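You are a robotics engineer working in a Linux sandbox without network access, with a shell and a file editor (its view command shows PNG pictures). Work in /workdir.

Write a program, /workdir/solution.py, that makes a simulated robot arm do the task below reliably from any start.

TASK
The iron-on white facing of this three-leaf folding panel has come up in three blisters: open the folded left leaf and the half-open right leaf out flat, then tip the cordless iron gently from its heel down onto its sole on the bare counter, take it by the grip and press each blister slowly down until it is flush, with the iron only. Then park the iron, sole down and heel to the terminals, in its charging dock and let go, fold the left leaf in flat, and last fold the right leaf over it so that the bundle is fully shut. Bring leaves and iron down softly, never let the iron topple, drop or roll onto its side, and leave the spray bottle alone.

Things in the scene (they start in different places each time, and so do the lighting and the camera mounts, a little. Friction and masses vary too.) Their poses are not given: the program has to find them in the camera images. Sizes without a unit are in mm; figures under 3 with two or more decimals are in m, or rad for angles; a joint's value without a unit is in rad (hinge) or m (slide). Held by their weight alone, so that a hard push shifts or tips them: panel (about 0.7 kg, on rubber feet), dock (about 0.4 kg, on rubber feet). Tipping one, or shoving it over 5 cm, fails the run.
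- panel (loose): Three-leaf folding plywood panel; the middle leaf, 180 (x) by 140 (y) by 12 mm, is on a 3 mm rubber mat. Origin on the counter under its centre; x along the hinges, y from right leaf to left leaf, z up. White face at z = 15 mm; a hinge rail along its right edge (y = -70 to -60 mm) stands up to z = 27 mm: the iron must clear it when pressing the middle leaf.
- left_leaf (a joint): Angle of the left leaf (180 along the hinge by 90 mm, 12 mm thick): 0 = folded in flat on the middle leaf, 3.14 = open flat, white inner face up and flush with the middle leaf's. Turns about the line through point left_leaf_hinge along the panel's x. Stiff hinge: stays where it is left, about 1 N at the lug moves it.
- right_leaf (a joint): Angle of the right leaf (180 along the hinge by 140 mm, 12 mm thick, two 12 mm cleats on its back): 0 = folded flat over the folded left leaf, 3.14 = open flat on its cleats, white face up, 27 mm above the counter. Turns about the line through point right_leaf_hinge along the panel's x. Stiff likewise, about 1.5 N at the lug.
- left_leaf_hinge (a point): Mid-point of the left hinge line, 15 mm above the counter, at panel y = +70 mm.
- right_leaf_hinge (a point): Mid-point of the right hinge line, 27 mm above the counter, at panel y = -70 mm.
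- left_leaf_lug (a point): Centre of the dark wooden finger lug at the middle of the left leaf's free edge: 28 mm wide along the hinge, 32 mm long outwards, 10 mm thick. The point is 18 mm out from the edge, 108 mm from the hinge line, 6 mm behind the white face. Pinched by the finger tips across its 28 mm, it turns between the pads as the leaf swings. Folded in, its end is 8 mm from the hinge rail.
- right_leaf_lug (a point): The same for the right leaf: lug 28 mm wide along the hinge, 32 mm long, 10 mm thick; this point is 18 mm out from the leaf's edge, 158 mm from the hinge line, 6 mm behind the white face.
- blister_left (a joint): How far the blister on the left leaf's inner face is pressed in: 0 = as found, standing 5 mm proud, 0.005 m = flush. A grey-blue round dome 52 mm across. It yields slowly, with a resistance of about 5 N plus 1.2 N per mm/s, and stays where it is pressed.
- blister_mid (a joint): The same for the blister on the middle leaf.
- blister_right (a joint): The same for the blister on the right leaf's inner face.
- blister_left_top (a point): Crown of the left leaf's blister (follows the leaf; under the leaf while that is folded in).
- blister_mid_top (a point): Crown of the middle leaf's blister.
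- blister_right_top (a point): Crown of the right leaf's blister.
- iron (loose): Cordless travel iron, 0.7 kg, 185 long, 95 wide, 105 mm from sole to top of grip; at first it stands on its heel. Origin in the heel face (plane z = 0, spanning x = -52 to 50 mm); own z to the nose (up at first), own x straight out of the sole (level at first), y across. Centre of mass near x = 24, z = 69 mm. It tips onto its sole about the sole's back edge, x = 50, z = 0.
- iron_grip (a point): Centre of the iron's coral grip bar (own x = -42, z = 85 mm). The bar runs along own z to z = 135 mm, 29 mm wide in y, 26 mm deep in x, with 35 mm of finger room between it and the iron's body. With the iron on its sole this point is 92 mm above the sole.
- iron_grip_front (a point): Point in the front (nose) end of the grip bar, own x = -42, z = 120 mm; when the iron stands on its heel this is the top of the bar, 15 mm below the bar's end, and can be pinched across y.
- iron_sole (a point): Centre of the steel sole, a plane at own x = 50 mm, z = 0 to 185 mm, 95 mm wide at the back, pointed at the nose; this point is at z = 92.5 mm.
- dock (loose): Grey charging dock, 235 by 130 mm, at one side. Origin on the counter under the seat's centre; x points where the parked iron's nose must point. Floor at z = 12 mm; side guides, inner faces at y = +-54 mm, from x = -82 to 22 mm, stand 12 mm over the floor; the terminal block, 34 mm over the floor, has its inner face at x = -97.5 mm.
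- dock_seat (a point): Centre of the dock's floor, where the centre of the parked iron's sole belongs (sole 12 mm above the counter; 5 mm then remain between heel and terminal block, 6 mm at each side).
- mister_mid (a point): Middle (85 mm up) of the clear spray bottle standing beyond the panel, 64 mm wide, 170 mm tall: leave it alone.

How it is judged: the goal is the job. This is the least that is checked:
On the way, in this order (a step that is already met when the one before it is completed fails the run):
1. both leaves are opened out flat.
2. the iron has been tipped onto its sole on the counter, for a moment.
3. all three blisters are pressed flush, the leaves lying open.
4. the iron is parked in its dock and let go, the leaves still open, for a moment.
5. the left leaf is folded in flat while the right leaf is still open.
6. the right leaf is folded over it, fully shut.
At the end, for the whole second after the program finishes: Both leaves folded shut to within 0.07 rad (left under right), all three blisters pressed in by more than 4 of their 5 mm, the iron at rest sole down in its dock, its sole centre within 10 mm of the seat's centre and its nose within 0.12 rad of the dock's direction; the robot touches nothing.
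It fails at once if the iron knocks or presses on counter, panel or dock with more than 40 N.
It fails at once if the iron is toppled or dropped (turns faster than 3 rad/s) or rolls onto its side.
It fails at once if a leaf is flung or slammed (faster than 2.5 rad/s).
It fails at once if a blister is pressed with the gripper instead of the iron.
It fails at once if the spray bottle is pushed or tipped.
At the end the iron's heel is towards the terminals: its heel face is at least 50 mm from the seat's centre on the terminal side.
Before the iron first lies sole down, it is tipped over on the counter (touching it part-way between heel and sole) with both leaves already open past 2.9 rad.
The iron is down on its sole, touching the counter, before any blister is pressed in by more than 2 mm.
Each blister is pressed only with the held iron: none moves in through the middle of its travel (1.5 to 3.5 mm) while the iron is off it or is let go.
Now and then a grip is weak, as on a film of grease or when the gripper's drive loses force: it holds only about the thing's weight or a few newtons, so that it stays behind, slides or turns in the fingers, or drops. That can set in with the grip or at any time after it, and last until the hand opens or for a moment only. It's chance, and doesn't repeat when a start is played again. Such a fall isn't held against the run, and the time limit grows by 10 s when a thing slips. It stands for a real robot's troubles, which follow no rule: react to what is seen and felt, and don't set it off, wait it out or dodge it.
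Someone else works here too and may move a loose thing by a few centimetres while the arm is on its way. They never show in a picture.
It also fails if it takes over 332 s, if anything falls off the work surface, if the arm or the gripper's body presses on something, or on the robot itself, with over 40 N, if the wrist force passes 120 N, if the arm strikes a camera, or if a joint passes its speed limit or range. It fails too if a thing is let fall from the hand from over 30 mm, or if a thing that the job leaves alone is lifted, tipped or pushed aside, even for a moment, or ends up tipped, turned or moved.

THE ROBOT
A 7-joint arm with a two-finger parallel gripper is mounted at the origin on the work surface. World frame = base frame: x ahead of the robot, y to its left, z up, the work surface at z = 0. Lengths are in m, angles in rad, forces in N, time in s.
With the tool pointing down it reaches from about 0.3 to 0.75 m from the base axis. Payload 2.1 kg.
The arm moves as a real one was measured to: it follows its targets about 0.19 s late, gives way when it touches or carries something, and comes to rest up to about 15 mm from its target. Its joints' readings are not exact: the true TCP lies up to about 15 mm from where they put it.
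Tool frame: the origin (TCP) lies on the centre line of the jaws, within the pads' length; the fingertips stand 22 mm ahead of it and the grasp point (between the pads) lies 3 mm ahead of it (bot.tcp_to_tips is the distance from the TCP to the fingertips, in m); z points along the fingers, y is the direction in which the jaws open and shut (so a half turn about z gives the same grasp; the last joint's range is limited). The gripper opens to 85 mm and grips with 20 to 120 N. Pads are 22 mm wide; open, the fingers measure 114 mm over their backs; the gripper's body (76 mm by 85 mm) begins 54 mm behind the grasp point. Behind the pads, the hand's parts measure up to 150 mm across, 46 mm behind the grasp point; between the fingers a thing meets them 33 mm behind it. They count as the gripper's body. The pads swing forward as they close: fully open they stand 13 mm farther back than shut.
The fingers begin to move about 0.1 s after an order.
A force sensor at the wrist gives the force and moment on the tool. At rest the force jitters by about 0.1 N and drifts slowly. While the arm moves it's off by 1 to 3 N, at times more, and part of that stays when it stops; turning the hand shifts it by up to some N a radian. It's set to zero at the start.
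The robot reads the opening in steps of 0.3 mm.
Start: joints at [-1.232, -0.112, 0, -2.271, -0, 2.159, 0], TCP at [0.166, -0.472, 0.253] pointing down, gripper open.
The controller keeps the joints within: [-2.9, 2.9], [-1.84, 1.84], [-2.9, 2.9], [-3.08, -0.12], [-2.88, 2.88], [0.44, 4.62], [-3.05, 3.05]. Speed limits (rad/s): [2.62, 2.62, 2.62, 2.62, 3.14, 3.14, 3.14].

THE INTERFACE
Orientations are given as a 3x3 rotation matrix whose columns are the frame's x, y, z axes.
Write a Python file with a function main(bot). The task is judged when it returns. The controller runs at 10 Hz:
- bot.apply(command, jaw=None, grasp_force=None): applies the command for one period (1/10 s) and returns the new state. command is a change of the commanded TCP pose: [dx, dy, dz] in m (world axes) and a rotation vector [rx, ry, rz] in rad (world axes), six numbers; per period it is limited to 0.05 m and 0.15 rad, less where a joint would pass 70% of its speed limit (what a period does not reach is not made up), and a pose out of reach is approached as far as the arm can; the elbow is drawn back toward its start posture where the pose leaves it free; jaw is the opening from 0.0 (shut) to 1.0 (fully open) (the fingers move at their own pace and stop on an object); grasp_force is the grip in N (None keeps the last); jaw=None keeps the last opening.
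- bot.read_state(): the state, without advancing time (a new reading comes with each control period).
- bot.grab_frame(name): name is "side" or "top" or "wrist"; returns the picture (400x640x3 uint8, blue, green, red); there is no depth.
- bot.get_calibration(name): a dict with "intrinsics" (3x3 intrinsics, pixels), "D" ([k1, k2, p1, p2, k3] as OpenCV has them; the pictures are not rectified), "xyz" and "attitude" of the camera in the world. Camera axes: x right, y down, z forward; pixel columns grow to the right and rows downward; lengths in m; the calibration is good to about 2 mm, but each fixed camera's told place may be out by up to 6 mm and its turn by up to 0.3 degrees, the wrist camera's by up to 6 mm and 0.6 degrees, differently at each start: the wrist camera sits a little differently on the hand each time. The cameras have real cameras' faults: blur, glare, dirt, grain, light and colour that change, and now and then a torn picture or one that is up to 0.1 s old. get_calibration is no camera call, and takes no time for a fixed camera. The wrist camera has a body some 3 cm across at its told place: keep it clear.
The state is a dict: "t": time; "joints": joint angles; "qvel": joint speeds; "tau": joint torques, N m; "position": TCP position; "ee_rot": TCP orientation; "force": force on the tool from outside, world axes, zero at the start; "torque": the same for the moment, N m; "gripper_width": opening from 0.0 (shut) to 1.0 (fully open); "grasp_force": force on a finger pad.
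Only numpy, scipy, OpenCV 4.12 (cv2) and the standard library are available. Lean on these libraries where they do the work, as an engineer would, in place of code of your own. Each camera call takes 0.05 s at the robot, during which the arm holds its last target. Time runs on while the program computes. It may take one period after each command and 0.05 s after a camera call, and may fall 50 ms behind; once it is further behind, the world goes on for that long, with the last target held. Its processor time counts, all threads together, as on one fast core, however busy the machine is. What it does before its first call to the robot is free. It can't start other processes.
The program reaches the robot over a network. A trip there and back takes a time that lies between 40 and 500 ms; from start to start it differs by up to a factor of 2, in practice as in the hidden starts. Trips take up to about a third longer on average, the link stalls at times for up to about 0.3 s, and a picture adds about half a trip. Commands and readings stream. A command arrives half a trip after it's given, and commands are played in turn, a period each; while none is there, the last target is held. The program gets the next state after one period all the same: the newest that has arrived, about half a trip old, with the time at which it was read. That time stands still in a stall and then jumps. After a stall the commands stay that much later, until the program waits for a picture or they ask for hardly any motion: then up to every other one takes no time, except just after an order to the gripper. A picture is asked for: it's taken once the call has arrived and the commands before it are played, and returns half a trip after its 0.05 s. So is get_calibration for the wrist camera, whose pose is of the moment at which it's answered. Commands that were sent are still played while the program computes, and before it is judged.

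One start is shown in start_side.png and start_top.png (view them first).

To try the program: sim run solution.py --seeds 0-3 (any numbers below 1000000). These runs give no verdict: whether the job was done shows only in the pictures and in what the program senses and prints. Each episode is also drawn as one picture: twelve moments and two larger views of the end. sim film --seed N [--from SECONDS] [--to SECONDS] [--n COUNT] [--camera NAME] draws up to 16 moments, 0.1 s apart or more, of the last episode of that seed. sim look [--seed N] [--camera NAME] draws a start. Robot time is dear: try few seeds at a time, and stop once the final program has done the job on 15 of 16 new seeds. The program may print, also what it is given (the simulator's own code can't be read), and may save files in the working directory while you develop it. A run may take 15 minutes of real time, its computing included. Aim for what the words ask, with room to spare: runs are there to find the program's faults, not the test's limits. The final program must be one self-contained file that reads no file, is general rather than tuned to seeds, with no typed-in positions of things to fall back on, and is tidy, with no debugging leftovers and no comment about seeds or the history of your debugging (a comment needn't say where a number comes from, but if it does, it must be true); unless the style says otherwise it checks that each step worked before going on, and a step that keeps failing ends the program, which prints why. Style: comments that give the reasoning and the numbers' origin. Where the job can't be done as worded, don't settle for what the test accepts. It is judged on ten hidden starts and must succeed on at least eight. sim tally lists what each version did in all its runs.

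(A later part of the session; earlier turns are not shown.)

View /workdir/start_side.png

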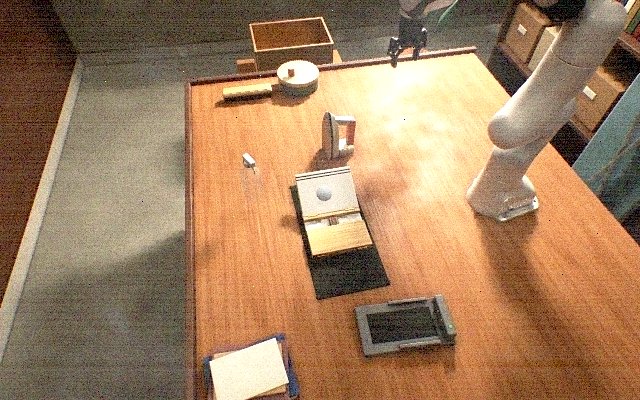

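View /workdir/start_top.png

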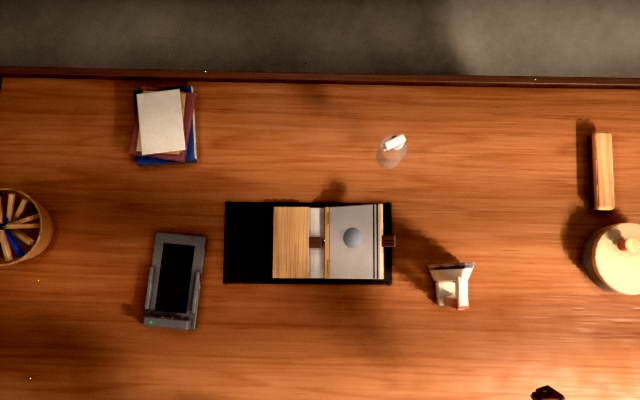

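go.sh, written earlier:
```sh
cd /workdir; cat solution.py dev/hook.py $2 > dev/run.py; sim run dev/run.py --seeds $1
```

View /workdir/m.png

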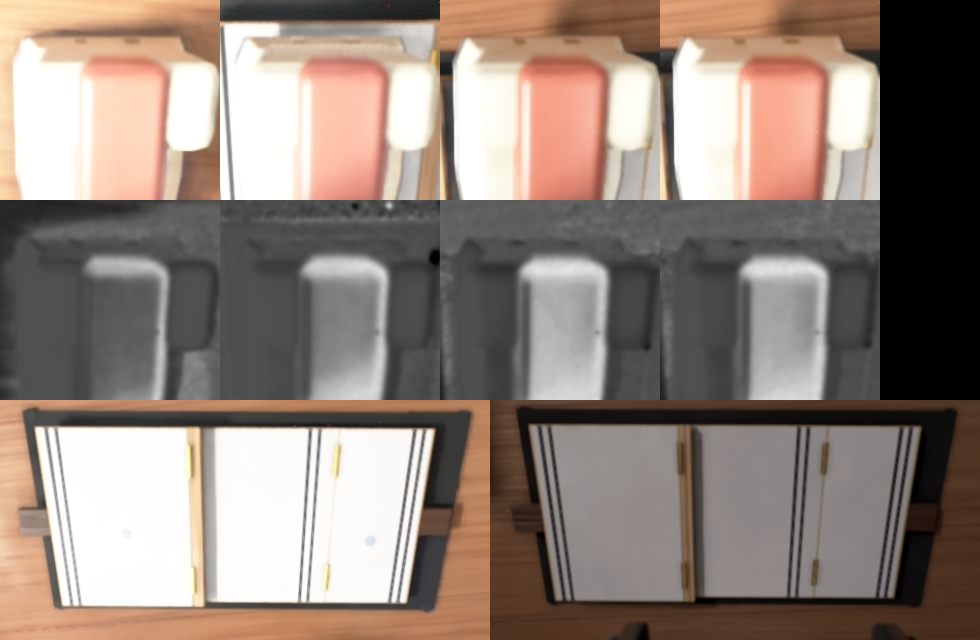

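```bash
cd /workdir && sed -n 1,470p solution.py
```

```bash
cd /workdir && sed -n '470,$p' solution.py | head -c 29000
```

```bash
cd /workdir && cat dev/ed.py dev/go.sh dev/hook.py dev/show.py; ls data | head -50; sim tally | tail -30
```

```text
"""Open the folding panel, iron its three blisters flush, park the iron and fold the panel shut.

Seeing: each thing is a few convex parts, whose edges are fitted to a picture. The top camera
finds the things; the wrist camera measures them again just before each touch. Measuring from
the hand cancels the error of the joint readings and catches things that have been moved.

Moving: the arm is soft and its joints stick, so every command leads its goal by the deflection
that friction and load will take. Every move watches the wrist force.

Sizes come from the task's description unless a comment says that they were measured.
Models are written in mm; everything else is in m, rad, N and s.
"""
from collections import deque, namedtuple
from itertools import chain, repeat

import cv2
import numpy as np
from scipy.ndimage import uniform_filter1d
from scipy.optimize import least_squares
from scipy.spatial import ConvexHull
from scipy.spatial.transform import Rotation

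MM = 1e-3
X, Y, Z = np.eye(3)
PERIOD = 0.1


class Trouble(Exception):
    """A step did not work; it may be tried again."""


class Slip(Trouble):
    """The held thing has moved in the fingers or left them."""


class GiveUp(Exception):
    """A step keeps failing."""


# ---------------------------------------------------------------- geometry

def turn(vector):
    return Rotation.from_rotvec(vector).as_matrix()


def frame(origin=(0, 0, 0), rotation=np.eye(3)):
    pose = np.eye(4)
    pose[:3, :3], pose[:3, 3] = rotation, origin
    return pose


def carry(pose, points):
    return np.asarray(points) @ pose[:3, :3].T + pose[:3, 3]


def nudge(pose, step):
    """The pose shifted by step[:3] and turned about its own origin by step[3:6], world axes."""
    return frame(pose[:3, 3] + step[:3], turn(step[3:6]) @ pose[:3, :3])


def gap(pose, start):
    """The step for which nudge(start, step) is pose."""
    return np.r_[pose[:3, 3] - start[:3, 3],
                 Rotation.from_matrix(pose[:3, :3] @ start[:3, :3].T).as_rotvec()]


def about(point, vector):
    """The motion that turns by a rotation vector about a line through a point."""
    return frame(point - turn(vector) @ point, turn(vector))


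def heading(axis):
    return np.arctan2(axis[1], axis[0])


# ------------------------------------------------------------------ models

# Typical colours (blue, green, red), read off wrist pictures in middling light. Only the
# direction of the difference across an edge is used, so they need not be exact.
COLOURS = dict(counter=(88, 125, 175), black=(50, 50, 50), ply=(130, 180, 220),
               white=(210, 215, 215), lug=(62, 66, 88), grey=(135, 135, 135),
               cream=(180, 203, 208), coral=(80, 95, 185), slate=(85, 78, 75),
               blister=(205, 190, 175))


def tone(bgr):
    """Brightness, warmth and redness as logarithms, whose steps hardly depend on exposure.

    Brightness is weighted down because shadows change it most; the 20 tames grain in the dark.
    """
    mix = np.float32([[0.23, -1, 1], [0.23, 0, -2], [0.23, 1, 1]])
    return np.log(np.float32(bgr) + 20) @ mix


def box(x, y, z):
    return [(a, b, c) for a in x for b in y for c in z]


def bevelled(x, y, z, bevel):
    """A box with bevelled edges, which stands in for one with rounded edges."""
    outer = np.array([x, y, z], float)
    inner = outer + [bevel, -bevel]
    return [corner for axis in range(3)
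            for corner in box(*np.where(np.arange(3)[:, None] == axis, outer, inner))]


class Model:
    """Convex parts (corners in mm, colour, link) with sample points along their edges.

    Link 0 is the thing itself; link k turns about hinges[k - 1] = (point, axis). `ground` is the
    colour around the thing. `trust` picks the samples to use from their x, y, z in mm.
    """

    def __init__(self, parts, pitch, hinges=(), ground='counter', trust=None):
        self.hinges, self.pitch, self.solids = hinges, pitch, []
        points, tangents, links = [], [], []
        for corners, _, link in parts:
            hull = ConvexHull(np.array(corners, float) * MM)
            self.solids.append((np.unique(hull.equations.round(7), axis=0), link))
            for face, neighbours in enumerate(hull.neighbors):
                for other in neighbours[neighbours > face]:
                    if hull.equations[face, :3] @ hull.equations[other, :3] > 0.9999:
                        continue
                    a, b = hull.points[np.intersect1d(hull.simplices[face], hull.simplices[other])]
                    count = int(np.linalg.norm(b - a) / pitch)
                    for share in (np.arange(count) + 0.5) / max(count, 1):
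                        points.append(a + share * (b - a))
                        tangents.append((b - a) / np.linalg.norm(b - a))
                        links.append(link)
        keep = trust(*np.transpose(points) / MM) if trust else slice(None)
        self.points, self.tangents, self.links = (np.array(rows)[keep] for rows in (points, tangents, links))
        self.tones = tone([COLOURS[colour] for _, colour, _ in parts] + [COLOURS[ground]])

    def frames(self, pose, angles):
        return np.array([pose] + [pose @ about(point, axis * angle)
                                  for (point, axis), angle in zip(self.hinges, angles)])

    def place(self, frames, chosen=slice(None), along=0.0):
        """World positions of the chosen samples, optionally moved along their edges."""
        own = frames[self.links[chosen]]
        local = self.points[chosen] + along * self.tangents[chosen]
        return np.einsum('nij,nj->ni', own[:, :3, :3], local) + own[:, :3, 3]

    def cast(self, frames, eye, rays):
        """For each ray the first part it meets (-1: none) and how far along the ray."""
        first, reach = np.full(len(rays), -1), np.full(len(rays), np.inf)
        for index, (planes, link) in enumerate(self.solids):
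            normals = planes[:, :3] @ frames[link, :3, :3].T
            slope = normals @ rays.T + 1e-12
            cross = -(normals @ (eye - frames[link, :3, 3]) + planes[:, 3])[:, None] / slope
            enter = np.where(slope < 0, cross, 0).max(0)
            hit = (enter < np.where(slope > 0, cross, np.inf).min(0)) & (enter < reach)
            first[hit], reach[hit] = index, enter[hit]
        return first, reach

    def outline(self, view, pose, angles):
        """The samples seen between two colours.

        Returns their indices, their normals in the picture, filters that turn the tone step across
        each into a response, and their lengths in px.
        """
        frames = self.frames(pose, angles)
        points = self.place(frames)
        pixels = view.project(points)
        chosen = np.flatnonzero(view.shows(pixels))
        rays = points[chosen] - view.eye
        chosen = chosen[self.cast(frames, view.eye, rays * 0.997)[1] > 1]
        run = view.project(self.place(frames, chosen, self.pitch)) - pixels[chosen]
        lengths = np.linalg.norm(run, axis=1) + 1e-9
        normals = run[:, ::-1] * [1, -1] / lengths[:, None]
        ahead, behind = (self.cast(frames, view.eye, view.rays(pixels[chosen] + side * normals))[0]
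                         for side in (0.6, -0.6))
        steps = self.tones[ahead] - self.tones[behind]
        size = np.linalg.norm(steps, axis=1)
        keep = size > 0.15
        # A fifth of the usual step gives a response of 1, since overexposure leaves little more.
        filters = steps[keep] / (size * np.clip(size / 5, 0.05, 0.2))[keep, None]
        return chosen[keep], normals[keep], filters, lengths[keep]


# `edge` is the lug's root and `outward` its direction, both with the leaf shut. `facing` is the
# hand's turn that keeps the wrist camera over the panel, away from the iron or dock beside it.
Leaf = namedtuple('Leaf', 'name index hinge axis edge outward facing')
LEFT = Leaf('left', 0, np.array([0, 70, 15]) * MM, -X, np.array([0, -20, 21]) * MM, -Y, np.pi / 2)
RIGHT = Leaf('right', 1, np.array([0, -70, 27]) * MM, X, np.array([0, 70, 33]) * MM, Y, -np.pi / 2)
SHUT, OPEN = 0.0, np.pi
# The middle of each open leaf's plain facing.
LEAF_MIDDLES = dict(right=np.array([0, -135, 27]) * MM, middle=np.array([0, 0, 15]) * MM,
                    left=np.array([0, 110, 15]) * MM)

# The panel with both leaves shut. The mat's outline, the dark stripes on the facing and the
# cleats' places were measured in wrist pictures.
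PANEL = Model([
    (box((-105, 105), (-231, 198), (0, 3)), 'black', 0),
    (box((-90, 90), (-70, 70), (3, 14.7)), 'ply', 0),
    (box((-89, 89), (-60, 70), (14.7, 15)), 'white', 0),
    *[(box((-89, 89), (y, y + 3.5), (15, 15.1)), 'black', 0) for y in (41, 50)],
    (box((-90, 90), (-70, -60), (15, 27)), 'ply', 0),
    (box((-90, 90), (-20, 70), (15.5, 27)), 'ply', 1),
    (box((-89, 89), (-19, 70), (15.2, 15.5)), 'white', 1),
    *[(box((-89, 89), (y, y + 3.5), (15.1, 15.2)), 'black', 1) for y in (-11.2, -2.2)],
    (box((-14, 14), (-52, -20), (16, 26)), 'lug', 1),
    (box((-90, 90), (-70, 70), (27.5, 39)), 'ply', 2),
    (box((-89, 89), (-70, 69), (27.2, 27.5)), 'white', 2),
    *[(box((-89, 89), (y, y + 3.5), (27.1, 27.2)), 'black', 2) for y in (48.7, 57.7)],
    *[(box((x, x + 14), (-60, 60), (39, 51)), 'lug', 2) for x in (-87, 73)],
    (box((-14, 14), (70, 102), (28, 38)), 'lug', 2),
], 5 * MM, [(leaf.hinge, leaf.axis) for leaf in (LEFT, RIGHT)])

# A blister's rim as found, and the smaller rims of one that is only partly pressed in.
DOMES = [Model([([(radius * np.cos(a), radius * np.sin(a), z) for a in np.arange(16) * np.pi / 8
                  for z in (0, 0.1)], 'blister', 0)], 2 * MM, ground='white')
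         for radius in (26, 23, 20, 17, 14, 12)]

# The ends of the dock's base, its black floor pad and the outer faces of its walls were measured.
DOCK = Model([
    (box((-121.5, 113.5), (-64.5, 64.5), (2, 12)), 'grey', 0),
    (box((-82.3, 88.2), (-40, 40), (12, 12.2)), 'black', 0),
    (box((-82, 22), (54, 63), (12, 24)), 'grey', 0),
    (box((-82, 22), (-63, -54), (12, 24)), 'grey', 0),
    (box((-118, -97.5), (-54, 54), (12, 46)), 'grey', 0),
], 5 * MM)
SEAT = np.array([0, 0, 12]) * MM


def mirrored(x, outline):
    return [(x, side * half_width, z) for half_width, z in outline for side in (-1, 1)]


# The iron: sole with skirt, body, heel block, grip bar, its button, front post. What the
# description does not give was measured by fitting the model to wrist pictures from five sides.
SOLE_OUTLINE = [(40, 0), (44.7, 10), (47, 61), (44.4, 101), (32.2, 135), (1, 185)]
IRON_PARTS = [
    (mirrored(50, SOLE_OUTLINE) + mirrored(36.4, SOLE_OUTLINE), 'slate', 0),
    (mirrored(36.4, np.array(SOLE_OUTLINE) * [0.94, 0.97])
     + mirrored(6, [(30, 0), (22.5, 87), (1, 150)]), 'cream', 0),
    (bevelled((-52, 8), (-29, 29), (0, 25), 3), 'cream', 0),
    (bevelled((-55, -29), (-14.4, 14.4), (-4, 135), 4), 'coral', 0),
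    (box((-58.4, -55), (-8, 8), (98, 117.8)), 'white', 0),
    (mirrored(-48, [(11.5, 112), (11.5, 136)]) + mirrored(12, [(11.5, 128), (11.5, 152)]), 'cream', 0),
]
# The glossy heel face takes on the counter's colour, so its edges mislead, except the bar's end.
IRON = Model(IRON_PARTS, 3 * MM, trust=lambda x, y, z: (z > 5) | ((x < -51) & (abs(y) < 12)))
SOLE = np.array([50, 0, 92.5]) * MM
SOLE_EDGE = np.array([50, 0, 0]) * MM
GRIP = np.array([-42, 0, 72]) * MM       # over the centre of mass, so that the iron hangs level
GRIP_FRONT = np.array([-42, 0, 115]) * MM
IRON_WEIGHT = 0.7 * 9.81
HANGING = np.r_[Z * IRON_WEIGHT, 0, 0, 0]    # what the hand exerts to carry it
FIRM = 110                               # N of grip, near the most, against turning in the pads
ON_SOLE = turn(Y * np.pi / 2)            # from standing on the heel to lying on the sole


def tip_reach(opening):
    """How far the fingertips stand ahead of the TCP: 22 mm shut, 13 mm less fully open.

    The pads swing on a link; these figures for it match the pads' places in wrist pictures.
    """
    return np.sqrt((57.5 * MM) ** 2 - (opening / 2 - 5.5 * MM) ** 2) - 35.2 * MM


def finger_model(opening):
    """Both pads and their backs in the tool frame, as measured in wrist pictures."""
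    half, tip = opening / 2 / MM - 0.4, tip_reach(opening) / MM
    parts = []
    for side in (-1, 1):
        inner, middle, outer = side * (half + np.array([0, 7.7, 13.9]))
        parts += [(box((-10, 10), (inner, middle), (tip - 37, tip)), 'black', 0),
                  (box((-7.4, 7.4), (middle, outer), (tip - 37, tip - 5.8)), 'black', 0)]
    return Model(parts, 1 * MM)


# ------------------------------------------------------------------ vision

class View:
    """One rectified picture and the pose of the camera that took it."""

    def __init__(self, picture, calibration, pose):
        self.matrix = calibration['intrinsics']
        self.pose = pose
        self.picture = cv2.undistort(cv2.medianBlur(picture, 3), self.matrix, calibration['D'])
        self.tones = tone(self.picture)
        # Rectifying leaves a black margin, whose border must not pass for an edge.
        covered = cv2.undistort(np.ones(picture.shape[:2], np.uint8), self.matrix, calibration['D'])
        self.clear = cv2.erode(covered, np.ones((13, 13), np.uint8), borderValue=0)

    @property
    def eye(self):
        return self.pose[:3, 3]

    def project(self, points):
        pixels = (points - self.eye) @ (self.pose[:3, :3] @ self.matrix.T)
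        return pixels[..., :2] / np.maximum(pixels[..., 2:], 0.01)

    def rays(self, pixels):
        return np.c_[pixels, np.ones(len(pixels))] @ (self.pose[:3, :3] @ np.linalg.inv(self.matrix)).T

    def cells(self, pixels):
        rows, columns = self.clear.shape
        return (np.clip(pixels[..., 1] + 0.5, 0, rows - 1).astype(int),
                np.clip(pixels[..., 0] + 0.5, 0, columns - 1).astype(int))

    def shows(self, pixels):
        return self.clear[self.cells(pixels)] > 0

    def hide(self, corners, margin=1):
        """Leave out whatever lies behind the convex body with these corners (margin in px)."""
        hull = cv2.convexHull(np.int32(self.project(corners)))
        cv2.fillConvexPoly(self.clear, hull, 0)
        cv2.polylines(self.clear, [hull], True, 0, 2 * margin)

    def hide_iron(self, pose):
        for corners, _, _ in IRON_PARTS:
            self.hide(carry(pose, np.array(corners) * MM), margin=6)

    def slopes(self, blur):
        """Tone gradients (x then y), scaled so that a sharp step of 1 gives about 1."""
        smooth = cv2.GaussianBlur(self.tones, None, blur)
        both = np.dstack([cv2.Sobel(smooth, -1, 1, 0), cv2.Sobel(smooth, -1, 0, 1)])
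        return both * (self.clear[..., None] * np.float32(blur * np.sqrt(2 * np.pi) / 8))


def search(model, view, guesses, span, blur):
    """Grid search over level shifts of each guessed (pose, angles): best score, pose, angles."""
    slopes = view.slopes(blur)
    most, best = -np.inf, (0.0, *guesses[0])
    for pose, angles in guesses:
        chosen, normals, filters, lengths = model.outline(view, pose, angles)
        if len(chosen) < 20:
            continue
        some = np.searchsorted(np.cumsum(lengths), (np.arange(150) + 0.5) / 150 * lengths.sum())
        weights = np.float32(normals[some, :, None] * filters[some, None, :]).reshape(-1, 6)
        points = model.place(model.frames(pose, angles), chosen[some])
        pitch = 1.5 * blur * np.linalg.norm(points.mean(0) - view.eye) / view.matrix[0, 0]
        ticks = np.arange(-round(span / pitch), round(span / pitch) + 1) * pitch
        shifts = np.array(box(ticks, ticks, [0]))
        seen = slopes[view.cells(view.project(points + shifts[:, None]))]
        # Saturating each sample's say keeps one strong edge from outvoting the whole outline.
        scores = np.tanh(np.einsum('snk,nk->sn', seen, weights)).mean(1)
        # Of two guesses that fit, the one that accounts for more edges is the true one.
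        evidence = (scores.max() - 0.25) * lengths.sum()
        if evidence > most:
            most, best = evidence, (scores.max(), frame(shifts[scores.argmax()]) @ pose, angles)
    return best


def find_edges(view, pixels, normals, filters, radius):
    """Along each normal, the offset (px) of the edge that has the expected step, and its weight."""
    offsets = np.arange(-radius - 1.5, radius + 1.6, 0.5)
    grid = np.float32(pixels[:, None] + offsets[:, None] * normals[:, None])
    profiles = []
    for image in (view.tones, np.float32(view.picture)):
        values = cv2.remap(cv2.GaussianBlur(image, None, 0.8), grid, None, cv2.INTER_LINEAR)
        profiles.append(values[:, 6:] - values[:, :-6])
    offsets = offsets[3:-3]
    along = np.einsum('nsk,nk->ns', profiles[0], filters)
    likeness = np.clip(along / np.linalg.norm(filters, axis=1, keepdims=True)
                       / (np.linalg.norm(profiles[0], axis=2) + 0.02), 0, 1)
    # Tones tell which edge it is. Plain colours tell where: a logarithm drags it to the dark side.
    strength = np.linalg.norm(profiles[1], axis=2) * likeness
    peak = (strength * np.exp(-0.5 * (offsets / radius) ** 2)).argmax(1)
    near = np.abs(offsets - offsets[peak, None]) < 1.6
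    rows = np.arange(len(peak))
    cap = np.maximum(strength - 0.7 * strength[rows, peak, None], 0) * near + 1e-9
    weights = np.clip(along[rows, peak], 0, 1) * (np.abs(offsets[peak]) < radius)
    return cap @ offsets / cap.sum(1), weights


def refine(model, view, pose, angles, spread, radii=(7, 4, 3)):
    """Fit pose and hinge angles to the picture's edges: quality, pose, angles.

    `spread` says how far each may be out. The quality is the share of the outline at which the
    expected edge lies within 1.5 px.
    """
    def unpack(x):
        return nudge(pose, x * spread), angles + (x * spread)[6:]

    x = np.zeros(len(spread))
    for radius in radii:
        chosen, normals, filters, lengths = model.outline(view, *unpack(x))
        if len(chosen) < 20:
            return 0.0, pose, angles
        pixels = view.project(model.place(model.frames(*unpack(x)), chosen))
        offsets, weights = find_edges(view, pixels, normals, filters, radius)
        weights = weights * lengths / lengths.sum()

        def misses(x):
            moved = view.project(model.place(model.frames(*unpack(x)), chosen)) - pixels
            return (moved * normals).sum(1) - offsets

        def residuals(x):
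            # Neighbouring samples err together, so all of them count as 60 independent ones.
            miss, soft = misses(x), radius / 3
            return np.r_[miss * np.sqrt(weights * 60 / (1 + (miss / soft) ** 2)) / 0.5, x]

        x = least_squares(residuals, x, method='lm', ftol=1e-3, x_scale='jac').x
    return weights @ (np.abs(misses(x)) < 1.5), *unpack(x)


# --------------------------------------------------------------------- arm

STROKE = 85 * MM
FLIP = np.diag([1.0, -1, -1])
# Modified Denavit-Hartenberg table (a, d, alpha) of a Franka arm. With the TCP 258.4 mm beyond
# the last joint's frame it reproduces the reported poses.
LINKS = [(0, 0.333, 0), (0, 0, -np.pi / 2), (0, 0.316, np.pi / 2), (0.0825, 0, np.pi / 2),
         (-0.0825, 0.384, -np.pi / 2), (0, 0, np.pi / 2), (0.088, 0, np.pi / 2)]
FLANGE, TCP = 0.107, 0.2584
# Usual impedance gains of such an arm. Under them the joint frictions (N m) were fitted to a slow
# sweep, whose tracking error of 3 to 6 mm they explain to 1.5 mm.
JOINT_STIFFNESS = np.diag([40.0, 30, 50, 25, 35, 25, 10])
FLANGE_STIFFNESS = np.diag([400.0, 400, 400, 15, 15, 15])
FRICTION = np.array([0.73, 0.98, 0.59, 1.03, 0.85, 0.56, 0.43])
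# An order shows in the readings up to 0.7 s later: the arm's 0.19 s and a trip of up to 0.5 s.
LAG = 7


def upright(position, yaw, pitch=0.0):
    """A hand pose pointing down, with x at the heading `yaw`; negative pitch points it forward."""
    return frame(position, turn(Z * yaw) @ turn(Y * pitch) @ FLIP)


def raised(pose, height):
    return frame(Z * height) @ pose


def jacobians(joints):
    """The Jacobians of the TCP and of the flange."""
    pose, axes, origins = np.eye(4), [], []
    for (a, d, alpha), angle in zip(LINKS, joints):
        pose = pose @ frame(X * a, turn(X * alpha)) @ frame(Z * d, turn(Z * angle))
        axes.append(pose[:3, 2])
        origins.append(pose[:3, 3])
    return [np.c_[np.cross(axes, carry(pose, Z * length) - origins), axes].T
            for length in (TCP, FLANGE)]


def eased(duration):
    """Shares from 0 to 1, one per period, that start and end slowly."""
    count = max(int(np.ceil(duration / PERIOD)), 1)
    return (1 - np.cos(np.pi * np.arange(1, count + 1) / count)) / 2


class Arm:
    """Follows goal poses closely in spite of the arm's softness, friction and lag."""

    def __init__(self, bot):
        self.bot = bot
        self.state = bot.read_state()
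        self.tilt = np.zeros(3)      # true less reported turn of the hand: radial, sideways, up
        self.goal = self.sent = self.pose
        self.trim = np.zeros(6)      # learnt remainder of the tracking error
        self.drag = np.zeros(7)      # -1 to 1: which way each joint's friction is loaded
        self.effort = np.zeros(6)    # force and moment that the TCP is to exert
        self.history = deque([(self.goal, self.trim)] * (LAG + 1), LAG + 1)
        self.jaw, self.squeeze = 1.0, 20.0
        self.watch = None            # called every period; raises when a held thing is lost

    def lean(self, position):
        return np.r_[0, 0, 0, turn(Z * heading(position)) @ self.tilt]

    @property
    def pose(self):
        position = self.state['position']
        return nudge(frame(position, self.state['ee_rot']), self.lean(position))

    @property
    def force(self):
        return self.state['force']
```

```text

    @property
    def opening(self):
        return self.state['gripper_width'] * STROKE

    def straighten(self, vector):
        """Take in that the hand is really turned by this rotation vector from what was thought."""
        self.tilt = self.tilt + turn(-Z * heading(self.state['position'])) @ vector
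        self.goal = nudge(self.goal, np.r_[0, 0, 0, vector])
        self.history.extend([(self.goal, self.trim)] * (LAG + 1))

    def learn(self):
        """Move the trim against the distance from the recent path, which lag alone doesn't cause."""
        then, old_trim = self.history[0]
        scale = np.array([1, 1, 1, 0.2, 0.2, 0.2])     # a radian counts as 0.2 m
        travel, behind = gap(then, self.goal), gap(self.pose, self.goal)
        if np.linalg.norm(travel * scale) > 25 * MM:
            return
        share = np.clip((behind * scale) @ (travel * scale) / (np.sum((travel * scale) ** 2) + 1e-9), 0, 1)
        # Trim that was added within the lag cannot show yet and must not be added twice.
        self.trim = self.trim + 0.2 * (share * travel - behind - 0.5 * (self.trim - old_trim))

    def step(self, goal, free=True):
        """One control period. `free` says that nothing holds the hand off its goal."""
        advance, old_trim, self.goal = gap(goal, self.goal), self.trim, goal
        self.history.append((goal, self.trim))
        if free:
            self.learn()
        aim = nudge(goal, self.trim - self.lean(goal[:3, 3]))
        tcp, flange = jacobians(self.state['joints'])
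        # Friction changes sides over 4 mrad of a joint's planned travel. Making up for all of it,
        # or as promptly for changes of the trim, would set the arm hunting.
        advance = advance + 0.25 * (self.trim - old_trim)
        self.drag = np.clip(self.drag + np.linalg.pinv(tcp) @ advance / 0.002, -1, 1)
        torques = 0.85 * FRICTION * self.drag + tcp.T @ self.effort
        stiffness = JOINT_STIFFNESS + flange.T @ FLANGE_STIFFNESS @ flange
        command = nudge(aim, tcp @ np.linalg.solve(stiffness, torques))
        self.state = self.bot.apply(gap(command, self.sent), jaw=self.jaw, grasp_force=self.squeeze)
        self.sent = command
        if self.watch:
            self.watch()

    def wait(self, duration, free=False):
        for _ in range(round(duration / PERIOD)):
            self.step(self.goal, free)

    def halt(self):
        """Give up the rest of a move and stay where the hand is."""
        self.step(self.pose, free=False)

    def route(self, stops, speed, spin):
        """Poses, one per period, along straight legs with rounded corners, start and end."""
        # Heading, pitch and roll keep a half turn of the hand on the side its last joint allows.
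        knots = np.array([np.r_[pose[:3, 3], Rotation.from_matrix(pose[:3, :3] @ FLIP).as_euler('ZYX')]
                          for pose in (self.goal, *stops)])
        legs = np.diff(knots, axis=0)
        times = np.r_[0, np.cumsum(np.maximum(np.linalg.norm(legs[:, :3], axis=1) / speed,
                                              np.linalg.norm(legs[:, 3:], axis=1) / spin))]
        width = 5 if speed > 0.1 else 3
        ticks = np.arange(1 - width // 2, times[-1] / PERIOD + width // 2 + 1) * PERIOD
        rows = np.column_stack([np.interp(ticks, times, column) for column in knots.T])
        return [frame(row[:3], Rotation.from_euler('ZYX', row[3:]).as_matrix() @ FLIP)
                for row in uniform_filter1d(rows, width, axis=0, mode='nearest')]

    def move(self, *stops, speed=0.25, spin=1.1, limit=12.0, free=True):
        """Go through the stops; a change of force over `limit` means that something is in the way."""
        before, over = self.force, 0
        for pose in self.route(stops, speed, spin):
            self.step(pose, free)
            # Single readings jump by some N in a fast move, so it takes two in a row.
            over = over + 1 if np.linalg.norm(self.force - before) > limit else 0
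            if over > 1:
                self.halt()
                raise Trouble('the hand met something on its way')

    def settle(self, within=1.0 * MM, patience=2.5):
        """Wait until the hand is still and near its goal, or for `patience` seconds."""
        for _ in range(round(patience / PERIOD)):
            before, time = self.pose, self.state['t']
            self.step(self.goal)
            # The time stamp stands still while the link stalls, and so would the pose.
            if (self.state['t'] > time + PERIOD / 2 and spacing(self.pose, before) < 0.4 * MM
                    and spacing(self.pose, self.goal) < within):
                return

    def touch(self, stops, speed, force, before=None):
        """Go slowly through the stops until the upward force has grown by `force`. True if it has."""
        before = self.force if before is None else before
        path = self.route(stops, speed, 1.0)
        for pose in chain(path, repeat(path[-1], LAG)):
            self.step(pose, free=False)
            if self.force[2] - before[2] > force:
                return True
        return False

    def set_jaw(self, opening, squeeze=None):
        self.jaw = opening / STROKE
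        self.squeeze = squeeze or self.squeeze

    def work_jaw(self, opening, squeeze=None):
        """Order an opening and wait until the fingers have moved and stopped."""
        start = self.opening
        self.set_jaw(opening, squeeze)
        for count in range(20):
            before, time = self.opening, self.state['t']
            self.step(self.goal, free=False)
            stopped = self.state['t'] > time + PERIOD / 2 and abs(self.opening - before) < 0.4 * MM
            if stopped and (abs(self.opening - start) > 2 * MM or count > LAG + 2):
                return


def spacing(pose, other):
    """One distance between two poses, with 10 mrad counted as 1 mm."""
    return np.linalg.norm(gap(pose, other) * [1, 1, 1, 0.1, 0.1, 0.1])


# --------------------------------------------------------------------- job

CLEAR = 0.26          # TCP height that keeps the fingers over iron, bottle and an upright leaf
# The sole is carried 11 mm over the highest blister: so low that an iron that slips over the
# panel lands while its grip is still between the pads.
CARRY = 43 * MM
READY = 56 * MM       # jaw opening before a pinch: 13 mm to spare on each side of lug or grip
GOOD_FIT = 0.45       # in trials true fits scored over 0.5, false ones up to 0.4


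class Thing:
    """What is believed about a thing: its pose and hinge angles."""

    def __init__(self, name, model, pose, angles=()):
        self.name, self.model, self.pose, self.angles = name, model, pose, np.array(angles, float)

    def at(self, point):
        return carry(self.pose, point)

    def own(self, point):
        return carry(np.linalg.inv(self.pose), point)

    @property
    def yaw(self):
        """Taken from the y axis, which stays level however the iron is tipped."""
        return heading(np.cross(self.pose[:3, 1], Z))

    @property
    def standing(self):
        return self.pose[2, 2] > 0.7

    def slant(self):
        """The rotation vector that would set the thing level on its base, or the iron on its sole."""
        return np.cross(self.pose[:3, 2] if self.standing else -self.pose[:3, 0], Z)

    def level(self, pivot):
        self.pose = about(pivot, self.slant()) @ self.pose


class Job:
    def __init__(self, bot):
        self.bot, self.arm = bot, Arm(bot)
        self.calibrations = {name: bot.get_calibration(name) for name in ('top', 'wrist')}
        told = self.calibrations['wrist']
        self.mount = np.linalg.inv(self.arm.pose) @ frame(told['xyz'], told['attitude'])
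        self.panel = self.iron = self.dock = None
        self.loose_leaf = RIGHT      # the leaf whose angle is not known, if any
        self.blisters = {}           # name: centre of its foot in the panel's frame
        self.proud = []              # names of the blisters that are still to be pressed
        self.iron_astray = False     # the iron has slipped and may lie askew on something
        self.held = None             # while the iron is held: its pose in the hand's frame,
        self.bar_seen = None         # how its grip looked when taken,
        self.unloaded = None         # and the force reading without it

    def say(self, text):
        print(f'{self.arm.state["t"]:5.1f} s  {text}')

    def attempt(self, name, step, *arguments, tries=4):
        """Run a step until it works."""
        trouble = None
        for _ in range(tries):
            try:
                if trouble:
                    self.recover(trouble)
                step(*arguments)
                return self.say(f'{name}: done')
            except Trouble as new:
                trouble = new
                self.say(f'{name}: {trouble}')
        raise GiveUp(f'could not {name} in {tries} tries: {trouble}')

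    def recover(self, trouble):
        """Get clear of whatever is touched, so that the step can start afresh."""
        arm = self.arm
        if self.held is None:
            return self.let_go()
        try:
            if isinstance(trouble, Slip):
                raise trouble
            arm.effort = HANGING
            arm.halt()
            arm.wait(0.4)
            self.check_hold()
            self.lift_iron()
        except Slip:
            self.put_down()

    def let_go(self):
        arm = self.arm
        arm.watch, arm.effort, self.held = None, np.zeros(6), None
        arm.halt()
        arm.work_jaw(READY)
        arm.move(arm.goal @ frame(-Z * 45 * MM), speed=0.1, limit=np.inf, free=False)

    # -- seeing

    def top_view(self):
        told = self.calibrations['top']
        return View(self.bot.grab_frame('top'), told, frame(told['xyz'], told['attitude']))

    def wrist_view(self):
        """A wrist picture with the fingers and their links left out. The hand must be still."""
        picture = self.bot.grab_frame('wrist')
        self.arm.state = self.bot.read_state()
        hand = self.arm.pose
        view = View(picture, self.calibrations['wrist'], hand @ self.mount)
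        half, tip = self.arm.opening / 2 / MM, tip_reach(self.arm.opening) / MM
        for side in (-1, 1):
            for corners in (box((-13, 14), (half - 3, half + 16), (tip + 3, tip - 40)),
                            box((-20, 20), (half - 6, half + 38), (tip - 40, tip - 55))):
                view.hide(carry(hand, np.array(corners) * [1, side, 1] * MM))
        view.clear[378:] = 0         # the palm can show in the last rows
        if self.held is not None:
            view.hide_iron(hand @ self.held)
        return view

    def calibrate_wrist(self):
        """Correct the wrist camera's told place by where it sees the open fingers."""
        view = View(self.bot.grab_frame('wrist'), self.calibrations['wrist'], self.mount)
        view.clear[345:] = 0         # below this row the pads end and the links begin
        fingers = finger_model(self.bot.read_state()['gripper_width'] * STROKE)
        depths = [(frame(Z * depth * MM), ()) for depth in (-6, -3, 0, 3, 6)]
        _, pose, _ = search(fingers, view, depths, 9 * MM, 2)
        quality, pose, _ = refine(fingers, view, pose, (), np.r_[[5 * MM] * 3, [1e-5] * 3])
        if quality < GOOD_FIT:
            raise Trouble(f'the fingers are not clear in the picture (fit {quality:.2f})')
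        self.mount = frame(-pose[:3, 3]) @ self.mount

    def find_things(self):
        """Search the arm's reach, tile by tile, for things that face roughly away from it."""
        view = self.top_view()
        found = []
        for name, model, angles in (('panel', PANEL, (SHUT, 2.6)), ('iron', IRON, ()), ('dock', DOCK, ())):
            guesses = [(frame(tile, turn(Z * yaw)), angles) for yaw in np.arange(-0.4, 0.41, 0.1)
                       for tile in box((0.4, 0.6), np.arange(-0.4, 0.41, 0.2), [0])]
            _, pose, angles = search(model, view, guesses, 0.11, 2)
            spread = np.r_[0.02, 0.02, 1e-4, 1e-4, 1e-4, 0.1, [0.01, 0.3][:len(angles)]]
            quality, pose, angles = refine(model, view, pose, angles, spread, (4, 3, 2))
            if quality < GOOD_FIT:
                raise Trouble(f'the {name} is not to be seen (fit {quality:.2f})')
            found.append(Thing(name, model, pose, angles))
        self.panel, self.iron, self.dock = found

    def locate(self, thing, view=None, others=lambda pose: [], tilt=0.005):
        """Measure a thing from the wrist and return the picture.

        The search is wide enough to follow a thing that someone has moved, and widens with each
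        new picture. `others(pose)` gives further (pose, angles) to try; `tilt` is how far from
        level the thing may seem.
        """
        pose = thing.pose
        for span, reach, pitch in ((0.05, 0.06, 0.06), (0.08, 0.3, 0.06), (0.1, 0.7, 0.1)):
            view = view or self.wrist_view()
            guesses = [(nudge(thing.pose, np.r_[0, 0, 0, 0, 0, yaw]), thing.angles)
                       for yaw in np.arange(-reach, reach + 0.01, pitch)]
            _, pose, angles = search(thing.model, view, guesses + others(pose), span, 3)
            spread = np.r_[0.02, 0.02, 0.008, tilt, tilt, 0.1, [0.03] * len(angles)]
            quality, pose, angles = refine(thing.model, view, pose, angles, spread)
            if quality > GOOD_FIT:
                thing.pose, thing.angles = pose, angles
                return view
            view = None
        raise Trouble(f'the {thing.name} is not clear in the picture (fit {quality:.2f})')

    def travel(self, pose):
        """Go to a pose by way of the clear height."""
        here = self.arm.goal
        self.arm.move(raised(here, max(CLEAR - here[2, 3], 0)), raised(pose, max(CLEAR - pose[2, 3], 0)), pose)

    def home_in(self, thing, hover, pivot, tilt=0.005):
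        """Go to `hover()` and look, until a look leaves that pose nearly where it was."""
        for _ in range(4):
            expected = hover()
            self.arm.move(expected, speed=0.13, limit=12 if self.held is None else 6)
            self.arm.settle(6 * MM)
            self.locate(thing, None if self.held is None else self.check_hold(), tilt=tilt)
            if np.linalg.norm(thing.slant()) < 0.06:
                thing.level(pivot())
            if spacing(hover(), expected) < 12 * MM:
                return
        raise Trouble(f'the {thing.name} is somewhere else in every picture')

    def survey_panel(self):
        """Look at the whole panel. As it lies level, its seeming slant is the hand's true tilt."""
        panel, arm, leaf = self.panel, self.arm, self.loose_leaf
        arm.set_jaw(STROKE)
        self.travel(upright(panel.at([-0.01, -0.015, 0.29]), panel.yaw))
        arm.settle(10 * MM)
        sweep = [np.where(np.arange(2) == leaf.index, angle, panel.angles)
                 for angle in np.linspace(SHUT, OPEN, 32)] if leaf else []
        view = self.locate(panel, others=lambda pose: [(pose, angles) for angles in sweep], tilt=0.02)
        correction = about(arm.pose[:3, 3], panel.slant())
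        arm.straighten(panel.slant())
        panel.pose, view.pose = correction @ panel.pose, correction @ view.pose
        self.loose_leaf = None
        return view

    # -- the leaves

    def lug(self, leaf, angle, out=18 * MM):
        """The point of the lug that lies `out` from the leaf's edge."""
        return self.panel.at(carry(about(leaf.hinge, leaf.axis * angle), leaf.edge + leaf.outward * out))

    def tips_at(self, leaf, point):
        """The hand's pose, jaws along the hinge, with its shut fingertips at a point."""
        return upright(point + Z * tip_reach(0), self.panel.yaw + leaf.facing)

    def turn_leaf(self, leaf, target):
        """Pull a leaf by its lug until just past upright, then push it down onto its stop.

        A lug that is led further works its way out of the pads as it turns between them.
        """
        arm, panel = self.arm, self.panel
        if self.loose_leaf:
            self.survey_panel()
        self.loose_leaf = leaf
        sense = 1 if target == OPEN else -1

        def lug():
            return self.lug(leaf, panel.angles[leaf.index])

        arm.set_jaw(READY)
        self.travel(self.tips_at(leaf, lug() + Z * 0.06))
        self.home_in(panel, lambda: self.tips_at(leaf, lug() + Z * 0.04), lug)
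        start = panel.angles[leaf.index]
        if sense * (start - np.pi / 2) < 0.1:
            self.pull(leaf, start, np.pi / 2 + sense * 0.2)
            start = np.pi / 2 + sense * 0.2
        self.push(leaf, start, target, sense)
        panel.angles[leaf.index], self.loose_leaf = target, None

    def pull(self, leaf, start, end):
        arm = self.arm
        # The left lug's centre lies only 6 mm over the middle leaf or the mat.
        depth = 4 * MM if leaf is LEFT else 7 * MM

        def pinch(angle):
            # 22 mm out, the pads clear the rail by 7 mm and stay off the middle blister.
            return self.tips_at(leaf, self.lug(leaf, angle, 22 * MM) - Z * depth)

        self.close_on(pinch(start), 15 * MM, 28 * MM, 20)    # the lightest grip lets the lug turn
        before = arm.force
        for share in chain(eased(0.8 + abs(end - start) / 0.6), repeat(1, 3)):
            arm.step(pinch(start + share * (end - start)), free=False)
            if arm.opening < 22 * MM:
                raise Slip('the lug slipped out of the fingers')
            if np.linalg.norm(arm.force - before) > 14:
                raise Trouble('the leaf does not follow')
        arm.work_jaw(READY)

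    def push(self, leaf, start, target, sense):
        arm, panel = self.arm, self.panel
        ahead = panel.pose[:3, 1] * leaf.outward[1] * -sense      # level, the way the leaf falls

        def on_lug(angle, above=0.0):
            # The fingertips' leading edge, 11 mm from their centre, rides on the lug's face,
            # which is 5 mm from the lug's centre. On a flat lug they end up centred.
            sine, cosine = np.sin(abs(angle - target)), np.cos(angle - target)
            offset = -ahead * 16 * MM * sine + Z * cosine * (5 * MM + 11 * MM * sine / (1 + sine))
            return self.tips_at(leaf, self.lug(leaf, angle) + offset + Z * above)

        # Start 15 mm behind the lug, to which the fingers come level or from above.
        start -= sense * 15 * MM / np.linalg.norm(self.lug(leaf, start) - panel.at(leaf.hinge))
        behind = on_lug(start)
        arm.move(raised(behind, max(arm.goal[2, 3] - behind[2, 3], 0)), speed=0.08, limit=6)
        arm.work_jaw(0, 20)
        if arm.opening > 3 * MM:
            raise Trouble('the fingers shut on the lug instead of behind it')
        arc = [on_lug(angle) for angle in np.linspace(start, target - sense * 0.06, 16)]
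        arm.move(*arc, speed=0.075, limit=8, free=False)
        # The hinge takes at most 1.5 N, so 5 N is the stop.
        stopped = arm.touch([on_lug(target), on_lug(target, -16 * MM)], 0.012, 5)
        high = arm.pose[2, 3] - on_lug(target)[2, 3]
        if not stopped or abs(high) > 5 * MM:
            raise Trouble(f'the leaf ended {high / MM:.0f} mm from flat')
        self.say(f'{leaf.name} leaf on its stop, {high / MM:+.1f} mm from where expected')
        arm.halt()
        arm.move(raised(arm.goal, 20 * MM), speed=0.1, limit=np.inf, free=False)

    def close_on(self, pose, back, width, squeeze):
        """Come in along the fingers from `back` away and pinch. Returns the force before pinching."""
        arm = self.arm
        arm.move(pose @ frame(-Z * back), speed=0.06, limit=6)
        arm.settle(2.5 * MM, 1.5)
        arm.move(pose, speed=0.035, limit=5)
        arm.settle(1.3 * MM, 2)
        before = arm.force
        arm.work_jaw(0, squeeze)
        if abs(arm.opening - width) > 4 * MM:
            raise Trouble(f'the fingers closed to {arm.opening / MM:.0f} mm, not {width / MM:.0f}')
        return before

    def check_leaves(self, target):
        """Survey the panel; a leaf that is not flat is turned again."""
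        view = self.survey_panel()
        for leaf in (LEFT, RIGHT):
            if abs(self.panel.angles[leaf.index] - target) > 0.08:
                self.turn_leaf(leaf, target)
                raise Trouble(f'the {leaf.name} leaf was not flat')
        return view

    def find_blisters(self):
        view = self.check_leaves(OPEN)
        for name, middle in LEAF_MIDDLES.items():
            score, pose, _ = search(DOMES[0], view, [(self.panel.pose @ frame(middle), ())], 35 * MM, 1.5)
            # Glare can wash a blister out; the sole, laid on the leaf's middle, covers it anyway.
            self.blisters[name] = self.panel.own(pose[:3, 3]) if score > 0.35 else middle
            self.say(f'{name} blister at {np.round(self.blisters[name][:2] / MM)} mm (contrast {score:.2f})')
        self.proud = list(self.blisters)

    def check_blisters(self):
        """A dome that stands 1 mm proud still shows as a disc 23 mm across."""
        view = self.check_leaves(OPEN)
        for name, foot in self.blisters.items():
            place = [(self.panel.pose @ frame(foot), ())]
            score = max(search(dome, view, place, 5 * MM, 1.5)[0] for dome in DOMES)
            self.say(f'{name} blister after pressing: contrast {score:.2f}')
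            if score > 0.5:
                self.proud.append(name)

    # -- the iron

    def at_grip(self, point, depth, pitch=0.0, iron=None):
        """The hand's pose with its fingertips `depth` past a point of the grip bar."""
        point = carry(self.iron.pose if iron is None else iron, point)
        return upright(point, self.iron.yaw, pitch) @ frame(Z * (depth - tip_reach(29 * MM)))

    def tip_iron(self):
        """Pinch the top of the grip and lead it along its arc about the sole's back edge.

        The hand starts leaning and turns with the iron until it points down, which is all that
        the arm's reach allows. By then the edge is behind the pinch, so that lowering the hand
        turns the iron on between the lightly closed pads.
        """
        arm, iron = self.arm, self.iron
        lean, depth = -0.75, 14 * MM
        arm.set_jaw(STROKE)
        self.travel(upright(iron.at(SOLE) * [1, 1, 0] + Z * 0.29, iron.yaw))
        arm.settle(10 * MM)
        # After a slip the iron may have come down either way.
        other_way = about(SOLE_EDGE, Y * np.pi / 2 * (1 if iron.standing else -1))
        self.locate(iron, others=lambda pose: [(iron.pose @ other_way, ()), (pose, ())])
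        if not iron.standing:
            return
        arm.set_jaw(READY)
        self.home_in(iron, lambda: self.at_grip(GRIP_FRONT, -0.06, lean), lambda: iron.at(GRIP_FRONT))
        unloaded = self.close_on(self.at_grip(GRIP_FRONT, depth, lean), 34 * MM, 29 * MM, 20)

        def tipped(angle):
            return iron.pose @ about(SOLE_EDGE, Y * angle)

        def hand(angle):
            return self.at_grip(GRIP_FRONT, depth, min(lean + angle, 0), tipped(angle))

        path = [hand(angle) for angle in eased(6.5) * (np.pi / 2 - 0.06)]
        for count, pose in enumerate(path):
            arm.step(pose, free=False)
            if arm.opening < 22 * MM:
                raise Slip('the iron slipped out of the fingers')
            if np.linalg.norm(arm.force - unloaded) > 16:
                # Letting go half-way would topple it, so it is first stood back on its heel.
                for earlier in path[count::-1]:
                    arm.step(earlier, free=False)
                arm.wait(0.5)
                raise Trouble('the iron does not follow')
        flat = hand(np.pi / 2)
        # Turning the iron in the pinch takes less than its weight gives, so 5 N is the sole.
        landed = arm.touch([flat, raised(flat, -28 * MM)], 0.01, 5, unloaded)
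        low = flat[2, 3] - arm.pose[2, 3]
        iron.pose = tipped(np.pi / 2)
        if not landed:
            raise Slip('the sole was not felt to land')
        self.say(f'sole down, {-low / MM:+.1f} mm from where expected')
        self.let_go()

    def resting_poses(self, pose):
        """How the iron may lie after a slip: on counter, dock or a leaf, or across a step."""
        level = frame(carry(pose, SOLE) * [1, 1, 0], turn(Z * self.iron.yaw))
        return [(level @ frame(Z * (self.panel.pose[2, 3] + height), turn(X * roll) @ ON_SOLE) @ frame(-SOLE), ())
                for height in (0, 0.015, 0.03) for roll in (-0.15, 0, 0.15)]

    def take_iron(self):
        arm, iron = self.arm, self.iron
        arm.set_jaw(READY)
        tilt = 0.08 if self.iron_astray else 0.005
        if self.iron_astray:
            arm.move(upright(iron.at(GRIP) * [1, 1, 0] + Z * 0.25, iron.yaw))
            arm.settle(10 * MM)
            self.locate(iron, others=self.resting_poses, tilt=tilt)
        self.home_in(iron, lambda: self.at_grip(GRIP, -0.06), lambda: iron.at(GRIP), tilt)
        # 19 mm from the tips is the grasp point, the middle of the pads.
        self.unloaded = self.close_on(self.at_grip(GRIP, 19 * MM), 38 * MM, 28 * MM, FIRM)
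        # Closing has centred and squared the bar; only its height, length and pitch are as seen.
        x, _, z = carry(np.linalg.inv(arm.pose), iron.at(GRIP))
        square = FLIP @ turn(Y * -np.arcsin(iron.pose[2, 2])) @ ON_SOLE
        self.held, self.iron_astray = frame([x, 0, z], square) @ frame(-GRIP), False
        self.bar_seen = self.bar_mask(self.wrist_view())
        arm.watch, arm.effort = self.watch_iron, HANGING
        self.lift_iron()
        arm.settle(6 * MM)
        if self.unloaded[2] - arm.force[2] < 0.5 * IRON_WEIGHT:
            raise Slip('the iron stayed behind')

    def holding(self, sole, yaw):
        """The hand's pose that holds the iron level with its sole's centre at a point."""
        return frame(sole, turn(Z * yaw) @ ON_SOLE) @ frame(-SOLE) @ np.linalg.inv(self.held)

    def held_iron(self):
        return Thing('iron', IRON, self.arm.pose @ self.held)

    def lift_iron(self):
        iron = self.held_iron()
        x, y, z = iron.at(SOLE)
        height = max(self.panel.pose[2, 3] + CARRY, z + 8 * MM)
        self.arm.move(self.holding([x, y, height], iron.yaw), speed=0.06, limit=np.inf, free=False)

    def watch_iron(self):
        if self.arm.opening < 22 * MM or self.arm.state['grasp_force'] < 0.3 * FIRM:
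            raise Slip('the grip on the iron gave way')

    def bar_mask(self, view):
        """Where the grip's coral shows between heel and fingers, highlights filled in."""
        behind_fingers = np.array(box([-55], (-24, 24), (-14, 42))) * MM
        x, y, width, height = cv2.boundingRect(np.int32(view.project(
            carry(self.arm.pose @ self.held, behind_fingers))))
        redness = cv2.GaussianBlur(view.tones[max(y, 0):y + height, x:x + width, 2], None, 1.5)
        # In the lower half the bar fills over half of the window and the cream body the rest.
        body, bar = np.percentile(redness[len(redness) // 2:], (15, 85))
        shapes, _ = cv2.findContours(np.uint8(redness > (body + bar) / 2), cv2.RETR_EXTERNAL,
                                     cv2.CHAIN_APPROX_SIMPLE, offset=(x, max(y, 0)))
        mask = np.zeros_like(view.clear)
        if shapes:
            cv2.fillConvexPoly(mask, cv2.convexHull(max(shapes, key=cv2.contourArea)), 1)
        return mask

    def check_hold(self):
        """See that the iron sits in the hand as it did when taken, and return the picture."""
        for _ in range(2):           # one picture alone may be torn
            view = self.wrist_view()
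            # Light changes the mask by some 3 %; sliding 10 mm down or 5 mm along, by 10 %.
            change = (self.bar_mask(view) ^ self.bar_seen).sum() / (self.bar_seen.sum() + 1)
            self.say(f'bar {change:.3f}')
            if change < 0.1:
                return view
        raise Slip('the iron has shifted in the fingers')

    def put_down(self):
        """Lower the iron onto whatever is under it and open the hand, which ends a weak grip."""
        arm = self.arm
        arm.watch, arm.effort = None, np.zeros(6)
        self.iron.pose, self.iron_astray = self.held_iron().pose, True
        arm.halt()
        if arm.opening > 22 * MM:
            # A slipping grip never builds up force, so the way down ends at the counter.
            sole = self.iron.at(SOLE)
            drop = max(sole[2] - self.panel.pose[2, 3], 0) + 4 * MM
            arm.touch([raised(arm.goal, -drop)], 0.015, 2, self.unloaded)
            # The iron's own weight sinks a blister, which must not happen after it is let go.
            if any(np.abs(self.iron.own(self.panel.at(self.blisters[name]))[1]) < 0.075 for name in self.proud):
                arm.wait(4)
        self.let_go()

    def press(self, name):
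        arm, panel, foot = self.arm, self.panel, self.blisters[name]
        if self.held is None:
            self.take_iron()
        # The nose stays over the mat, away from the bottle, and the side
```

```text
s=open('/workdir/solution.py').read()
def rep(a,b):
    global s
    assert s.count(a)>=1,a
    s=s.replace(a,b)
def between(a,b,new):
    global s
    i=s.index(a);j=s.index(b,i);s=s[:i]+new+s[j:]
def save(): open('/workdir/solution.py','w').write(s)
cd /workdir; cat solution.py dev/hook.py $2 > dev/run.py; sim run dev/run.py --seeds $1

# ======== dev recording
import pickle as _pk, os as _os, time as _tm, sys as _sys
_L=dict(steps=[],fits=[],views=[],says=[])
_JOB=[None]
_step=Arm.step
def _s(self,goal,free=True):
    try: _step(self,goal,free)
    finally: _L['steps'].append(dict(self.state,goal=goal,pose=self.pose,trim=self.trim.copy(),who=_who()))
def _who():
    f=_sys._getframe(2);n=[]
    while f and len(n)<4: n.append(f.f_code.co_name);f=f.f_back
    return '<'.join(n)
Arm.step=_s
_vi=View.__init__
def _v(self,picture,cal,pose):
    _vi(self,picture,cal,pose);self.id=len(_L['views']);_L['views'].append((picture,cal,pose))
View.__init__=_v
_ref=refine
def refine(model,view,pose,angles,spread,*a):
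    r=_ref(model,view,pose,angles,spread,*a)
    name={id(PANEL):'PANEL',id(IRON):'IRON',id(DOCK):'DOCK'}.get(id(model),'other')
    _L['fits'].append(dict(t=_JOB[0].arm.state['t'],model=name,view=view.id,clear=np.packbits(view.clear>0),q=r[0],pose=r[1].copy(),angles=np.array(r[2]),start=(pose,np.array(angles)),spread=spread,who=_who(),hand=_JOB[0].arm.pose))
    return r
_ji=Job.__init__
def _j(self,bot): _JOB[0]=self;_ji(self,bot)
Job.__init__=_j
_main=main
def main(bot):
    try: _main(bot)
    finally:
        n=f"/workdir/data/r_{int(_tm.time())%100000}_{int(_L['views'][0][0].sum())%1000}.pkl"
        _pk.dump(_L,open(n,'wb'));print('log',n)
import sys,pickle;sys.path.insert(0,'/workdir');sys.path.insert(0,'/workdir/dev')
import solution as S,numpy as np,cv2
from mont import mont
np.set_printoptions(precision=3,suppress=True,linewidth=200)
def view(L,f):
    v=S.View(*L['views'][f['view']]);v.clear=np.unpackbits(f['clear']).reshape(400,640);return v
def draw(m,v,pose,ang):
    im=v.picture.copy();im[v.clear==0]=im[v.clear==0]//4*3
    ch,n,s,_=m.outline(v,pose,ang)
    for p in v.project(m.place(m.frames(pose,ang),ch)): im[int(p[1]+.5),int(p[0]+.5)]=(0,255,0)
    return im
if __name__=='__main__':
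  L=pickle.load(open(sys.argv[1],'rb'))
  if sys.argv[2]=='fits':
    for i,f in enumerate(L['fits']): print(i,round(f['t'],1),f['model'],round(f['q'],2),(f['pose'][:3,3]*1000).round(1),S.Thing('',None,f['pose']).slant()[:2],round(S.Thing('',None,f['pose']).yaw,3),f['angles'],f['who'][:40])
  if sys.argv[2]=='pic':
    ims=[]
    for i in eval(sys.argv[3]):
        f=L['fits'][i];im=draw(getattr(S,f['model']),view(L,f),f['pose'],f['angles']);cv2.putText(im,f"{i} t{f['t']:.0f} q{f['q']:.2f}",(5,20),0,.6,(255,255,0),2);ims.append(im)
    mont(ims,3,'/workdir/m.png')
  if sys.argv[2]=='steps':
    a,b=map(float,sys.argv[3:5]);k=int(sys.argv[5]) if len(sys.argv)>5 else 2
    for s in [s for s in L['steps'] if a<=s['t']<=b][::k]:
        g=S.gap(s['pose'],s['goal']);print(f"{s['t']:.1f}",(s['pose'][:3,3]*1000).round(1),(g[:3]*1000).round(1),(g[3:]*1000).round(0),s['force'].round(1),s['torque'].round(2),round(s['gripper_width']*85,1),round(s['grasp_force']),s['who'][:22])
dock.obs
iron.obs
p0_0.pkl
p1_1.pkl
p1_2.pkl
p1_3.pkl
p2_4.pkl
p3_5.pkl
panel.obs
r_15010_743.pkl
r_15731_860.pkl
r_15732_86.pkl
r_15972_860.pkl
r_15974_118.pkl
version 1, dev/probe0.py: 1 runs, on seeds 0; peak wrist force 0 N, highest fall 0 mm, largest shift of a thing to be left alone 0 mm
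version 2, dev/probe1.py: 3 runs, on seeds 0-2; peak wrist force 1 N, highest fall 0 mm, largest shift of a thing to be left alone 0 mm
version 3, dev/probe2.py: 1 runs, on seeds 4; peak wrist force 22 N, highest fall 0 mm, largest shift of a thing to be left alone 0 mm
version 4, dev/probe3.py: 1 runs, on seeds 11; peak wrist force 1 N, highest fall 0 mm, largest shift of a thing to be left alone 0 mm
version 5, dev/run.py: 1 runs, on seeds 4; peak wrist force 13 N, highest fall 0 mm, largest shift of a thing to be left alone 0 mm
version 6, dev/run.py: 2 runs, on seeds 0-1; peak wrist force 16 N, highest fall 0 mm, largest shift of a thing to be left alone 0 mm
version 7, dev/run.py: 2 runs, on seeds 0,5; peak wrist force 18 N, highest fall 0 mm, largest shift of a thing to be left alone 0 mm
The program as it stands hasn't run.
```

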